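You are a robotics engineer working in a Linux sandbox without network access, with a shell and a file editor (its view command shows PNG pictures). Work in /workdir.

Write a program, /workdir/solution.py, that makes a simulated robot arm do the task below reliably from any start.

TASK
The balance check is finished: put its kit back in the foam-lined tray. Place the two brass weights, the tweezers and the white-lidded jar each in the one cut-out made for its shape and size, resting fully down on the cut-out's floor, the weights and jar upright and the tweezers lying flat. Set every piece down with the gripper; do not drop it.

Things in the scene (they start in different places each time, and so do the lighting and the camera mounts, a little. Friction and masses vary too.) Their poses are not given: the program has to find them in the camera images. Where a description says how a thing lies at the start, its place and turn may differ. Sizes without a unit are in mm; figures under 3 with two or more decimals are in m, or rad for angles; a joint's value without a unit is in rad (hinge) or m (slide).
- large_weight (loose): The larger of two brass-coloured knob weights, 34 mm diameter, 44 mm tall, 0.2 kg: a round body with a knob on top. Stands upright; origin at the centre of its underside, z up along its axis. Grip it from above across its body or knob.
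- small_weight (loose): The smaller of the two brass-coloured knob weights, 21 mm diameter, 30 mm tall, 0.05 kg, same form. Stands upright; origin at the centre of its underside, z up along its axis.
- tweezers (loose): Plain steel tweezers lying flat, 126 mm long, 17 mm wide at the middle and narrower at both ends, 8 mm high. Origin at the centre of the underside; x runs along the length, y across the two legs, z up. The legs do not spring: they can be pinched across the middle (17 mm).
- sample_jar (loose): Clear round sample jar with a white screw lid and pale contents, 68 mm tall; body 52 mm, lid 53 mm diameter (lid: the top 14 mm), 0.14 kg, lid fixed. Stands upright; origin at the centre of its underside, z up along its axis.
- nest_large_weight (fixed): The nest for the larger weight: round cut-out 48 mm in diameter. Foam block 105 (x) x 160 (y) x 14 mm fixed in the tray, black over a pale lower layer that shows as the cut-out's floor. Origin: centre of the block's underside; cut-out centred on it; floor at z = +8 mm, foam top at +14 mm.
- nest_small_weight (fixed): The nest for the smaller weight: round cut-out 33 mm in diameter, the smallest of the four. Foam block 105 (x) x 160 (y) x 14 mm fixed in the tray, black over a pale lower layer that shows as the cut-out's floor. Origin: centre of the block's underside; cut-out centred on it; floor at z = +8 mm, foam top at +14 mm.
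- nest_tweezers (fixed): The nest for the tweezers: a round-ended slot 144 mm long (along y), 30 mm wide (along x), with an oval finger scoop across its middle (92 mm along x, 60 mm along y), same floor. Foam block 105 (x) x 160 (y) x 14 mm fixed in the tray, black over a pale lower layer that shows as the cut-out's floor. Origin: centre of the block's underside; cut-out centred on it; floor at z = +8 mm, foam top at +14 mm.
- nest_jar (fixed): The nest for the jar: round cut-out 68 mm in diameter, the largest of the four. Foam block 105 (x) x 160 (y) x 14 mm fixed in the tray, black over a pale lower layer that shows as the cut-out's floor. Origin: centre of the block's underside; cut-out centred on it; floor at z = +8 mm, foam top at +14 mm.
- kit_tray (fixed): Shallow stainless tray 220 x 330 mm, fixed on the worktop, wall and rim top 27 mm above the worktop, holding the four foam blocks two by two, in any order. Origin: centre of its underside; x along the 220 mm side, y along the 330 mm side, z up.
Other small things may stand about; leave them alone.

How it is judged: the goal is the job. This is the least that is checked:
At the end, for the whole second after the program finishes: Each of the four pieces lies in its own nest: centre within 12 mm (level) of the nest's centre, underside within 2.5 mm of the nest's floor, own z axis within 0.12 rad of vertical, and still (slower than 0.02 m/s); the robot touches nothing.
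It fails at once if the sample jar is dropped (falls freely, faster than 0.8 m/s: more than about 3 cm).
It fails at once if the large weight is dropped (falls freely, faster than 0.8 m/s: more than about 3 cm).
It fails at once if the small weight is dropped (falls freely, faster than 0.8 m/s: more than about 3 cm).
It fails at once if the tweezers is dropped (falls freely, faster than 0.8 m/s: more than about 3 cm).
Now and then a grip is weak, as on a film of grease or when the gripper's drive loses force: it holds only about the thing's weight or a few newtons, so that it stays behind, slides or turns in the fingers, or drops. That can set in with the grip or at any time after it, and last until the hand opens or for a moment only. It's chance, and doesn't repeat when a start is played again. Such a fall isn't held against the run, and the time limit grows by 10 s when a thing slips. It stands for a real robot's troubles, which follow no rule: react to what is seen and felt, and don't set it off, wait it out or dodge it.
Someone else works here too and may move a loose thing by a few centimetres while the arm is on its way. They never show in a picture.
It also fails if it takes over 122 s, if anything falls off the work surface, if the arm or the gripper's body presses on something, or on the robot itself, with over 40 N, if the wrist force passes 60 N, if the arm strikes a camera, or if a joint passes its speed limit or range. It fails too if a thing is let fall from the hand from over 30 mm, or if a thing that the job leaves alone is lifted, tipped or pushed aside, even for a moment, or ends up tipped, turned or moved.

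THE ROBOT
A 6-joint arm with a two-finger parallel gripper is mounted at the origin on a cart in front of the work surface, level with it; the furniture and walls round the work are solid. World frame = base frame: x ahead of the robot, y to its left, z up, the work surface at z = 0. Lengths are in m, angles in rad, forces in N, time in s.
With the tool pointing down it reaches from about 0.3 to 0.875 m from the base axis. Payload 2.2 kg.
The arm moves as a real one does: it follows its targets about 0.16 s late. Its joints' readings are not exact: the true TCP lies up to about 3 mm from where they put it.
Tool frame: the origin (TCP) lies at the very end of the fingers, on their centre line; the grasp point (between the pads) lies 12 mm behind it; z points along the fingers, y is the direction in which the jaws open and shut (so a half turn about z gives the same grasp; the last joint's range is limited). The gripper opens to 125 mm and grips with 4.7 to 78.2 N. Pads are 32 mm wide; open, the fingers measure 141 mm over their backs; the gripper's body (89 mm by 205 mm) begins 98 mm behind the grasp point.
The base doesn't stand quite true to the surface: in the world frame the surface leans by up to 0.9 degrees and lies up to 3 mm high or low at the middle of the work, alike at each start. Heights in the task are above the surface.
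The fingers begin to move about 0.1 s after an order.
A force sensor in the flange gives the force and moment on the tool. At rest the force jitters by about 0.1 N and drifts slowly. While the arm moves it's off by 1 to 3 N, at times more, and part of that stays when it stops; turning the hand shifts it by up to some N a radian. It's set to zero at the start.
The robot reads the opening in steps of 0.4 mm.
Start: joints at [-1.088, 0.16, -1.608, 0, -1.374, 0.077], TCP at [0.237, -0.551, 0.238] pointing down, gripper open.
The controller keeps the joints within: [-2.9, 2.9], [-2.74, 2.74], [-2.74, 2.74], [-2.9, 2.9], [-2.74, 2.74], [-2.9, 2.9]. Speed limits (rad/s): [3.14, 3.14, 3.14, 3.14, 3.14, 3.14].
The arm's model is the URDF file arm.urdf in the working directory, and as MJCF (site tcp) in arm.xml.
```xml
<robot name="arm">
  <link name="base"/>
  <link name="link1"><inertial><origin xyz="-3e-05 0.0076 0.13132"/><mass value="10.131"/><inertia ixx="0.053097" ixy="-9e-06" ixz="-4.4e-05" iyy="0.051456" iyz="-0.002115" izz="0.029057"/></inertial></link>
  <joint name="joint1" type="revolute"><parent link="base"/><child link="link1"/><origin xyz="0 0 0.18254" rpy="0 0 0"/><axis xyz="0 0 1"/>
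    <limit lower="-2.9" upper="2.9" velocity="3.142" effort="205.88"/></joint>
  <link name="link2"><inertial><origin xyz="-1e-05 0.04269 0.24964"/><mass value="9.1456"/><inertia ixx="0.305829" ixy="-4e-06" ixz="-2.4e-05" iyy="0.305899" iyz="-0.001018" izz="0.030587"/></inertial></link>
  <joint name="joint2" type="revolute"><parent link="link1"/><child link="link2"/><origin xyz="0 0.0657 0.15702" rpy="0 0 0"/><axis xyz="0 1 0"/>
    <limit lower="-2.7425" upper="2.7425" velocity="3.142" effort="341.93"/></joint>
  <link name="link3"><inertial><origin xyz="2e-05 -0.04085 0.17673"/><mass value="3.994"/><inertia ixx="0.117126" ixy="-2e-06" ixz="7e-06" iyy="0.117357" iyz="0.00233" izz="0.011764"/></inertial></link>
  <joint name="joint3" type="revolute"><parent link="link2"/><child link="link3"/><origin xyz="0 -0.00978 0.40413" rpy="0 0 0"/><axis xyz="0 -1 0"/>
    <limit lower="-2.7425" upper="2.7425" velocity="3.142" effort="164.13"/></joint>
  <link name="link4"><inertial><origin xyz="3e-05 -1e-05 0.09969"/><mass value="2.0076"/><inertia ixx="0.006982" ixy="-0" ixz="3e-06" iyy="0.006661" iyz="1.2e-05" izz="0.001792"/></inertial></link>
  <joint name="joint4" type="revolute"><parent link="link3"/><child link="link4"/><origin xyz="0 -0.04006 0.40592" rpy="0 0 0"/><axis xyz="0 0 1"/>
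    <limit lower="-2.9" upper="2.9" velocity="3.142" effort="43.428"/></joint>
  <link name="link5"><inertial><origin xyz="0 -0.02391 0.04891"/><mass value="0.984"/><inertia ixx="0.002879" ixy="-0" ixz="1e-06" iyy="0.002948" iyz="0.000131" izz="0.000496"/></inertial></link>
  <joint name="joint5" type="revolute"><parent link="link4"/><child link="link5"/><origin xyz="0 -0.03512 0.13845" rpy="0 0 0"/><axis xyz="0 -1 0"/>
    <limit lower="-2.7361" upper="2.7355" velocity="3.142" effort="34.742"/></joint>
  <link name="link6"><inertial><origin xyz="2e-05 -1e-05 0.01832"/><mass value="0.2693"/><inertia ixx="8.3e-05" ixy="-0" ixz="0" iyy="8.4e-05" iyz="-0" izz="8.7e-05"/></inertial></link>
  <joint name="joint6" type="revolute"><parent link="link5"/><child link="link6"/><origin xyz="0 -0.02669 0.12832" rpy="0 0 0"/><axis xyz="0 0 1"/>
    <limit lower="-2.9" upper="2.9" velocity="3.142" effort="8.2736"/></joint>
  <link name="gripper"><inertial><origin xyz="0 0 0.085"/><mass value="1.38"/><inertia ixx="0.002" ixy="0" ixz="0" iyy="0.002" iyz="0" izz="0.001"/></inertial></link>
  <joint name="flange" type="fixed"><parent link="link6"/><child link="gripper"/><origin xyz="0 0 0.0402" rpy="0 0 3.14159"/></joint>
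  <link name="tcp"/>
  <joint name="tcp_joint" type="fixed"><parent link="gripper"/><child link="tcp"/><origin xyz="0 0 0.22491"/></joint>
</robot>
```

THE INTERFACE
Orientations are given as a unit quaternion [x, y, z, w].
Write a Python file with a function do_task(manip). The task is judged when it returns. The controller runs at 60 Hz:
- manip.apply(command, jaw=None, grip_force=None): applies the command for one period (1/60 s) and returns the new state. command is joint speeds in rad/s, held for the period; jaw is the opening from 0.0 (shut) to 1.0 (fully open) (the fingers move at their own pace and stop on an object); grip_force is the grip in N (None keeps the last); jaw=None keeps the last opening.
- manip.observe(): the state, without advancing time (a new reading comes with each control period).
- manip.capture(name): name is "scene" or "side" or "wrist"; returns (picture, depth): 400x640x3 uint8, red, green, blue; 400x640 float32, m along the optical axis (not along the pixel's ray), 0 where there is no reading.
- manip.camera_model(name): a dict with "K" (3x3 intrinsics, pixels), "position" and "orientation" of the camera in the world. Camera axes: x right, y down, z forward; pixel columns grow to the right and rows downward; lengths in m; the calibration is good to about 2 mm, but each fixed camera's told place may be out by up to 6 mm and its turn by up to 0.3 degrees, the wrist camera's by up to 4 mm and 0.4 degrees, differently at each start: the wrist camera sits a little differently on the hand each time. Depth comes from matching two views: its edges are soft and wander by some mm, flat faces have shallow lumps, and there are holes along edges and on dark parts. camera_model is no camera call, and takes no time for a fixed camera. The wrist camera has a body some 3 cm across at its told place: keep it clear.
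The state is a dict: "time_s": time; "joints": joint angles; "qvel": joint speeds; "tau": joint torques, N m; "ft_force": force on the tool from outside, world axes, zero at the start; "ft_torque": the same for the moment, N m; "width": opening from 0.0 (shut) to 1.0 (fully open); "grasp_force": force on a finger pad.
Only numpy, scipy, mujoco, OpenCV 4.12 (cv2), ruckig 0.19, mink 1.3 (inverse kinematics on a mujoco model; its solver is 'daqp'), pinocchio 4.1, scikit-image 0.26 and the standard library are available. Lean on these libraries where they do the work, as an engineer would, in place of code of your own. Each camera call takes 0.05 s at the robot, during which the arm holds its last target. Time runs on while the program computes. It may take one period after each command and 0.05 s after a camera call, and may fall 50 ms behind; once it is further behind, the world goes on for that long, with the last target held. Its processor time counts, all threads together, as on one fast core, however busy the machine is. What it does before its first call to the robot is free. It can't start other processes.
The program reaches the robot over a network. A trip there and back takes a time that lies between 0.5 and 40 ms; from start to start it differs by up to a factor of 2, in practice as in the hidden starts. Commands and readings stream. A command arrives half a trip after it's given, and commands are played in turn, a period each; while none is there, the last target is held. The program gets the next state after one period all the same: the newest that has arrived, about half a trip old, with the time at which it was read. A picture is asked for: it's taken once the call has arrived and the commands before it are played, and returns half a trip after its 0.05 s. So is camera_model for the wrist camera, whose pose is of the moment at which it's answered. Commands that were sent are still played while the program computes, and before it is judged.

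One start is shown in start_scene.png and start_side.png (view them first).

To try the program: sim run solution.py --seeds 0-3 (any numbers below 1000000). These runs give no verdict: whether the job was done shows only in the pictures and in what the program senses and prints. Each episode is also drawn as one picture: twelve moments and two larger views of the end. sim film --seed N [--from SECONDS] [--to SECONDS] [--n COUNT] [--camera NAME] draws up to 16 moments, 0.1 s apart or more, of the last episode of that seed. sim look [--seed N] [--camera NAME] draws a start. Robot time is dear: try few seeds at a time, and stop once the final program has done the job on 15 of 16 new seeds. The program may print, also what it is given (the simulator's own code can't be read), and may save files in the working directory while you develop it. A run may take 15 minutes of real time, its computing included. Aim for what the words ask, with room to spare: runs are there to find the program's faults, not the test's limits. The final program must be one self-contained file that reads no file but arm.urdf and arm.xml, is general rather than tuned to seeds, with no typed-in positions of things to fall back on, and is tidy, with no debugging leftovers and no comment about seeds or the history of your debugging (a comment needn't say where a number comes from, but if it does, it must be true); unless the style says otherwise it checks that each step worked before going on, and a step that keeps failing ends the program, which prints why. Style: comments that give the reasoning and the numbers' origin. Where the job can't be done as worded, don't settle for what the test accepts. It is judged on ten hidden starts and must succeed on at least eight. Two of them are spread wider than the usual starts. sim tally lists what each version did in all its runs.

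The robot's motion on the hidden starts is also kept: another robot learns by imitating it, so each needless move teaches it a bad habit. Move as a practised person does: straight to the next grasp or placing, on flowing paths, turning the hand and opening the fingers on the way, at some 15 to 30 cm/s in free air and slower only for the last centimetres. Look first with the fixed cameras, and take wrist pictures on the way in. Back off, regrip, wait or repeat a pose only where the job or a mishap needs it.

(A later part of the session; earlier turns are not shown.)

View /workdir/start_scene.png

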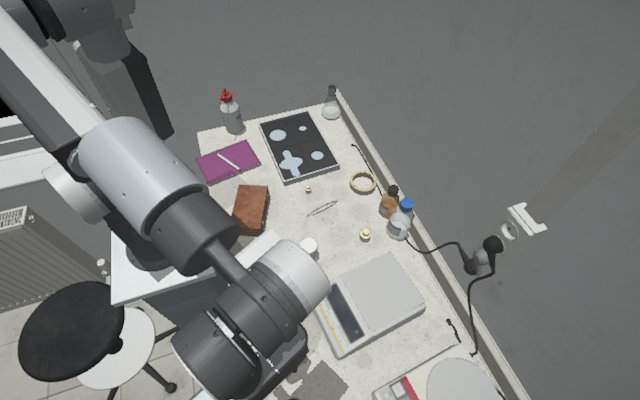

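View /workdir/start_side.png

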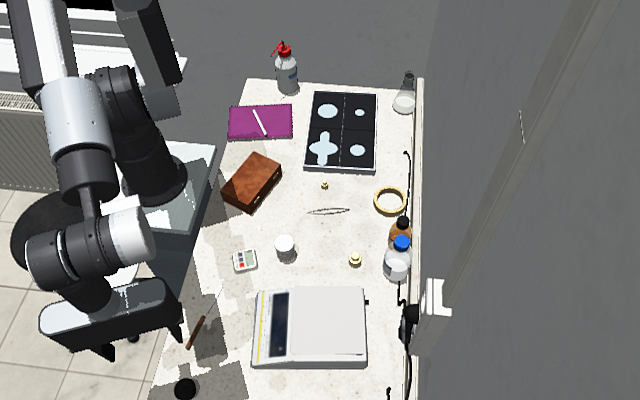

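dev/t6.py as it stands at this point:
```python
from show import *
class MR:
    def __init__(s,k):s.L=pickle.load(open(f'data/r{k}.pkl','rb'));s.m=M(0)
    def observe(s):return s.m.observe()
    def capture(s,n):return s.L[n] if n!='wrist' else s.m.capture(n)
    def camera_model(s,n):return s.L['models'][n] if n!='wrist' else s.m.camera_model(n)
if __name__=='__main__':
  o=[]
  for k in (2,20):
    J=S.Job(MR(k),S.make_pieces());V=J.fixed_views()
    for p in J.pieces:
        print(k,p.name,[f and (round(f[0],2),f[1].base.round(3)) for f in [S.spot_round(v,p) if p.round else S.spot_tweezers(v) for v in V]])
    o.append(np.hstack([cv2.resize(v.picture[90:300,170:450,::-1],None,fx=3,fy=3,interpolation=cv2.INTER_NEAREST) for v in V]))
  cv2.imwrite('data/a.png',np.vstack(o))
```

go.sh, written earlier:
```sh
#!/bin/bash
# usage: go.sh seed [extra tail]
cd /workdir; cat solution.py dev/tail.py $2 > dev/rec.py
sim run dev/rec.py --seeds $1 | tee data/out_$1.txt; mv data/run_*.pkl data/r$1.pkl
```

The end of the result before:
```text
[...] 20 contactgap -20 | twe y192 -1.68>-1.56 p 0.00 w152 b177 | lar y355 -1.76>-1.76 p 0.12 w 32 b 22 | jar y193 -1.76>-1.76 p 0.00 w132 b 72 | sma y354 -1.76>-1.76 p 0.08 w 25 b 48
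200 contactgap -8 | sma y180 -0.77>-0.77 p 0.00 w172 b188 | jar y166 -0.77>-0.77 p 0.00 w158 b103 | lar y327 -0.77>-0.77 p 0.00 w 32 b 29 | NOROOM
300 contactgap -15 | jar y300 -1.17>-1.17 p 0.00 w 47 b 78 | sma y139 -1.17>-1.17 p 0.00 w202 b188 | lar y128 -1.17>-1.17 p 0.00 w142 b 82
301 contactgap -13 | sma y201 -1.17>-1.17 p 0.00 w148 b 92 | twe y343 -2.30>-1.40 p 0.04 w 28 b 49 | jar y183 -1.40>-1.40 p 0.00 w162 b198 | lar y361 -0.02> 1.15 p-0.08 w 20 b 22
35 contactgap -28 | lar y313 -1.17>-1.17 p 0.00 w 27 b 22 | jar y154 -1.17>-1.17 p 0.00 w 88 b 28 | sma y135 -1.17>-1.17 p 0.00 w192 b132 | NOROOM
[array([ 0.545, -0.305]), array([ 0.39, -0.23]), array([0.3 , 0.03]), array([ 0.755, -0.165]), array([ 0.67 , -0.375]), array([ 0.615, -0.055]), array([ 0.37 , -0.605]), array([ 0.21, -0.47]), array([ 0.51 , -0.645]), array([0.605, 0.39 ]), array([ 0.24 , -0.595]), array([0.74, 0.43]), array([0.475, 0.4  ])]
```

```bash
cd /workdir; grep -A7 "PICK tweezers" data/out_102.txt data/out_103.txt | cut -c1-170; cat > dev/t19.py <<'E'
from t6 import *
for k in(102,103):
  J=S.Job(MR(k),S.make_pieces());J.survey();P=J.pieces[3];o=np.array(J.grasp_options(P)[0]);print(P.pose,P.sure,o.round(3),J.bench.clearance(o,J.arm.body_outline(),P),J.bench.wall_gap(o))
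E
python dev/t19.py
```

```text
data/out_102.txt:    7.70 PICK tweezers [ 640.5 -136.     0. ] ax [0.31 0.95 0.  ] nest [491.5 269.6  10. ]
data/out_102.txt-       9.77 #9 locate_tweezers [] [ 644.5 -118.     1.6] ax [0.33 0.94 0.  ] 47ms
data/out_102.txt-       10.19 #10 locate_tweezers [] [ 645.5 -115.5    1.9] ax [0.33 0.94 0.  ] 38ms
data/out_102.txt-       13.78 #11 locate_tweezers [] [ 6.064e+02 -1.068e+02  3.000e-01] ax [0.32 0.95 0.  ] 36ms
data/out_102.txt-       14.43 held [0.2 0.  2.3] ax [ 1.  0. -0.] w 16.7 pose [ 0.6064 -0.1068  0.0018  1.2486  0.    ]
data/out_102.txt-       16.16 #12 held_tweezers [] [517.6 182.9  53.9] ax [ 0.13  0.99 -0.  ] 12ms
data/out_102.txt-          hold [0.2 0.  2.3] ax [ 1. -0. -0.]
data/out_102.txt-       16.16 #12 locate_tray [] [538.  185.8  -1.6] yaw -4.44 32ms
--
data/out_103.txt:    14.10 PICK tweezers [ 632.5 -138.     0. ] ax [0.67 0.74 0.  ] nest [516.2 167.3   8.2]
data/out_103.txt-       15.82 #11 locate_tweezers [] [ 6.419e+02 -1.465e+02  2.000e-01] ax [0.68 0.74 0.  ] 44ms
data/out_103.txt-       16.22 #12 locate_tweezers [] [ 642.1 -145.1   -0.7] ax [0.68 0.74 0.  ] 42ms
data/out_103.txt-       19.88 #13 locate_tweezers [] [ 6.046e+02 -1.116e+02 -1.000e-01] ax [0.66 0.75 0.  ] 28ms
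data/out_103.txt-       20.54 held [0.1 0.  2.5] ax [ 1.  0. -0.] w 16.7 pose [ 0.6046 -0.1116  0.0014  0.8468  0.    ]
data/out_103.txt-       21.89 #14 held_tweezers [] [544.2  82.2  70.3] ax [ 0.12  0.99 -0.  ] 12ms
data/out_103.txt-          hold [0.1 0.  2.5] ax [ 1.  0. -0.]
data/out_103.txt-       21.89 #14 locate_tray [] [555.9 255.6  -2.4] yaw 8.48 32ms
Pose(base=array([ 0.6405, -0.136 ,  0.    ]), axis=array([0.30901699, 0.95105652, 0.        ])) True [[ 6.400e-01 -1.360e-01  2.000e-03 -5.027e+00  0.000e+00]
 [ 6.400e-01 -1.360e-01  2.000e-03 -1.885e+00 -0.000e+00]
 [ 6.400e-01 -1.360e-01  2.000e-03  1.257e+00  0.000e+00]
 [ 6.400e-01 -1.360e-01  2.000e-03  4.398e+00 -0.000e+00]
 [ 6.400e-01 -1.360e-01  2.000e-03  7.540e+00  0.000e+00]] [-0.0125 -0.0125 -0.0125 -0.0125 -0.0125] [0.08750001 0.08750001 0.08750001 0.08750001 0.08750001]
Pose(base=array([ 0.6325, -0.138 ,  0.    ]), axis=array([0.66913061, 0.74314483, 0.        ])) True [[ 6.330e-01 -1.380e-01  2.000e-03 -5.445e+00 -0.000e+00]
 [ 6.330e-01 -1.380e-01  2.000e-03 -2.304e+00  0.000e+00]
 [ 6.330e-01 -1.380e-01  2.000e-03  8.380e-01 -0.000e+00]
 [ 6.330e-01 -1.380e-01  2.000e-03  3.979e+00  0.000e+00]
 [ 6.330e-01 -1.380e-01  2.000e-03  7.121e+00 -0.000e+00]] [-0.0025 -0.0025 -0.0025 -0.0025 -0.0025] [0.08750001 0.08750001 0.08750001 0.08750001 0.08750001]
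```

```bash
cd /workdir; dev/go.sh 300 | (head -2; tail -24); dev/go.sh 101 | grep -v "locate_tray"
```

```text
seed 300: ran (28.77 s, 1.89 s of it while the program computed)
  peaks (forces smoothed over 0.04 s; joint_speed as a share of its limit): {'wrist_N': 19.44, 'joint_speed': 0.34}; upsets: ['sample_jar was moved 15 mm at 2.0 s']
    25.1 s: the hand bumped into something
       25.13 #19 locate_tray [] None 8ms
       25.13 #19 locate_tweezers [] [ 578.5 -281.     1. ] ax [0.99 0.16 0.  ] 168ms
    25.13 PICK tweezers [ 578.5 -281.     1. ] ax [0.99 0.16 0.  ] nest [613.  291.5   9.5]
       25.59 contact tcp [ 579.5 -281.3   53.8] cmd 36.0 end 2.5 push [-3.5  3.8 15.5]
    25.6 s: the hand bumped into something
       25.73 #20 locate_tray [] None 11ms
       25.73 #20 locate_tweezers [] [ 579. -281.    1.] ax [0.99 0.16 0.  ] 140ms
    25.73 PICK tweezers [ 579. -281.    1.] ax [0.99 0.16 0.  ] nest [613.  291.5   9.5]
       26.18 contact tcp [ 579.3 -281.1   52.2] cmd 35.1 end 2.5 push [-4.4  3.5 14.6]
    26.2 s: the hand bumped into something
       26.31 #21 locate_tray [] None 16ms
       26.31 #21 locate_tweezers [] [ 578.9 -281.     0.9] ax [0.99 0.17 0.  ] 180ms
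    26.31 PICK tweezers [ 578.9 -281.     0.9] ax [0.99 0.17 0.  ] nest [613.  291.5   9.5]
       26.79 contact tcp [ 579.6 -281.    50.8] cmd 33.5 end 2.4 push [-4.8  4.  14.7]
    26.8 s: the hand bumped into something
       26.93 #22 locate_tray [] None 8ms
       26.93 #22 locate_tweezers [] [ 578.6 -281.     1. ] ax [0.99 0.17 0.  ] 168ms
    26.93 PICK tweezers [ 578.6 -281.     1. ] ax [0.99 0.17 0.  ] nest [613.  291.5   9.5]
       27.39 contact tcp [ 579.6 -280.7   49.2] cmd 32.2 end 2.5 push [-3.8  3.6 15. ]
    27.4 s: the hand bumped into something
    Stopped: the tweezers is not in its nest after 7 attempts.
seed 300 drawn, picture: /workdir/pics/film_78_300.png
1 run
seed 101: ran (29.61 s, 0.76 s of it while the program computed)
  peaks (forces smoothed over 0.04 s; joint_speed as a share of its limit): {'wrist_N': 9.46, 'joint_speed': 0.48}
  printed:
    0.07 PICK tweezers [ 468.5 -184.     0. ] ax [0.1  0.99 0.  ] nest [602.8 350.5  11. ]
       2.54 #1 locate_tweezers [] None 24ms
       2.54 #1 locate_tweezers [] None 64ms
       2.98 #2 locate_tweezers [] [ 468.2 -177.6    0.7] ax [0.13 0.99 0.  ] 27ms
       2.98 #2 locate_round ['jar'] [ 5.588e+02 -2.139e+02  5.000e-01] ax [-0.01  0.    1.  ] 60ms
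       3.70 held [-0.9  0.   3.7] ax [-1.    0.    0.08] w 16.7 pose [ 0.4682 -0.1776  0.0035 -1.7029  0.08  ]
       6.02 #3 held_tweezers [] [579.8 262.3  55.8] ax [-0.01  1.    0.  ] 12ms
          hold [-0.9  0.   3.7] ax [-1.    0.    0.08]
       6.42 #4 held_tweezers [] [597.5 337.3  44.3] ax [-0.04  1.    0.  ] 16ms
          hold [-0.9  0.   3.7] ax [-1.    0.    0.08]
       7.08 contact tcp [604.  360.3  13.1] cmd 9.2 end 4.6 push [-0.7 -1.2  6. ]
       7.47 #5 locate_tweezers [] [605.1 362.4   9.6] ax [-0.04  1.    0.  ] 32ms
    7.47 PICK jar [ 5.588e+02 -2.139e+02  5.000e-01] ax [-0.01  0.    1.  ] nest [608.7 200.5   9. ]
       10.00 #6 locate_round ['jar'] [ 5.604e+02 -2.171e+02  5.000e-01] ax [-0.    0.01  1.  ] 40ms
       10.00 #6 locate_round ['large weight'] [ 6.216e+02 -1.692e+02  5.000e-01] ax [-0.    0.03  1.  ] 29ms
       10.38 #7 locate_round ['jar'] [ 5.584e+02 -2.133e+02  2.000e-01] ax [-0.    0.01  1.  ] 40ms
       10.38 #7 locate_round ['large weight'] [ 6.220e+02 -1.686e+02  3.000e-01] ax [-0.02  0.01  1.  ] 27ms
       11.23 held [-0.5  0.  31. ] ax [-0.  0. -1.] w 52.0 pose [ 0.5582 -0.2131  0.0302 -2.1196  0.    ]
       13.32 #8 held_round ['jar'] [597.4 111.1  69.4] ax [0.   0.01 1.  ] 12ms
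          hold [ 0.  -0.3 30.8] ax [-0.  0. -1.]
       13.69 #9 held_round ['jar'] [606.5 178.8  50.9] ax [-0.    0.01  1.  ] 20ms
          hold [ 0.1  0.  30.8] ax [-0.01  0.01 -1.  ]
       14.49 contact tcp [610.3 198.9  40.4] cmd 37.0 end 33.5 push [-0.9 -0.3  4.7]
       14.88 #10 locate_round ['jar'] [611.5 198.9   9.7] ax [-0.  0.  1.] 44ms
    14.88 PICK large weight [ 6.220e+02 -1.686e+02  3.000e-01] ax [-0.02  0.01  1.  ] nest [501.8 194.6  10.7]
       16.76 #11 locate_round ['large weight'] [ 6.217e+02 -1.678e+02  2.000e-01] ax [-0.02 -0.01  1.  ] 24ms
       17.17 #12 locate_round ['large weight'] [ 621.9 -167.8    1.4] ax [-0.04 -0.01  1.  ] 39ms
       17.97 held [-0.9  0.  11.2] ax [-0.02  0.   -1.  ] w 32.7 pose [ 0.6215 -0.1678  0.0114 -0.5488  0.    ]
       19.83 #13 held_round ['large weight'] [528.3 110.9  55.5] ax [ 0.01 -0.02  1.  ] 12ms
          hold [-1.7 -0.3 12.1] ax [ 0.01  0.01 -1.  ]
       20.22 #14 held_round ['large weight'] [507.4 178.   47.1] ax [0.01 0.   1.  ] 16ms
          hold [-1.7  0.5 12.1] ax [ 0.01 -0.01 -1.  ]
       20.85 contact tcp [504.3 194.5  21.6] cmd 18.9 end 13.5 push [-0.6 -0.7  5.2]
       21.23 #15 locate_round ['large weight'] [503.  195.4   9.5] ax [ 0.01 -0.01  1.  ] 28ms
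    21.23 PICK small weight [491.9  32.9   0. ] ax [0. 0. 1.] nest [494.1 357.6   9.4]
       22.27 #16 locate_round ['small weight'] [490.2  45.2  -1. ] ax [ 0.01 -0.01  1.  ] 32ms
       22.66 #17 locate_round ['small weight'] [489.5  45.3  -1.2] ax [ 0.03 -0.01  1.  ] 24ms
       23.38 held [-0.5  0.  11.2] ax [-0.05  0.   -1.  ] w 19.6 pose [ 0.4898  0.0452  0.0091 -0.5488  0.08  ]
       23.73 #18 held_round ['small weight'] [486.7  45.1   1.8] ax [ 0.06 -0.01  1.  ] 16ms
          hold [-1.   0.2 10.8] ax [-0.02 -0.02 -1.  ]
       24.25 #19 held_round ['small weight'] [491.6  87.9  72.4] ax [ 0.03 -0.04  1.  ] 12ms
          hold [-1.1  0.1 10.8] ax [-0.03  0.01 -1.  ]
       24.75 #20 held_round ['small weight'] None 40ms
          hold [-1.1  0.1 10.8] ax [-0.03  0.01 -1.  ]
       25.06 #21 held_round ['small weight'] [493.1 261.7  78.9] ax [ 0.02 -0.05  1.  ] 16ms
          hold [-1.1 -0.1 10.8] ax [-0.02  0.01 -1.  ]
       25.26 #22 held_round ['small weight'] [493.5 302.2  71.6] ax [ 0.02 -0.03  1.  ] 12ms
          hold [-0.7  0.3 10.8] ax [-0.04 -0.   -1.  ]
       25.52 #23 held_round ['small weight'] [494.4 337.5  50.4] ax [ 0.02 -0.05  1.  ] 16ms
          hold [-0.9  0.3 10.8] ax [-0.03  0.   -1.  ]
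       26.41 contact tcp [497.3 356.2  16.7] cmd 14.0 end 11.6 push [0.1 0.1 4. ]
       26.79 #24 locate_round ['small weight'] [496.9 357.7   9. ] ax [ 0.04 -0.03  1.  ] 24ms
       28.18 #25 locate_round ['large weight'] [504.5 195.3   9.2] ax [-0.01  0.    1.  ] 24ms
       28.18 #25 locate_round ['small weight'] [499.4 357.5   8.5] ax [-0.04  0.    1.  ] 16ms
       28.18 #25 locate_round ['jar'] [611.9 197.8   9.6] ax [-0.  0.  1.] 32ms
       28.18 #25 locate_tweezers [] [605.4 362.9  10.2] ax [-0.04  1.    0.  ] 28ms
    All four pieces are in their nests.
seed 101 drawn, picture: /workdir/pics/film_79_101.png
1 run
```

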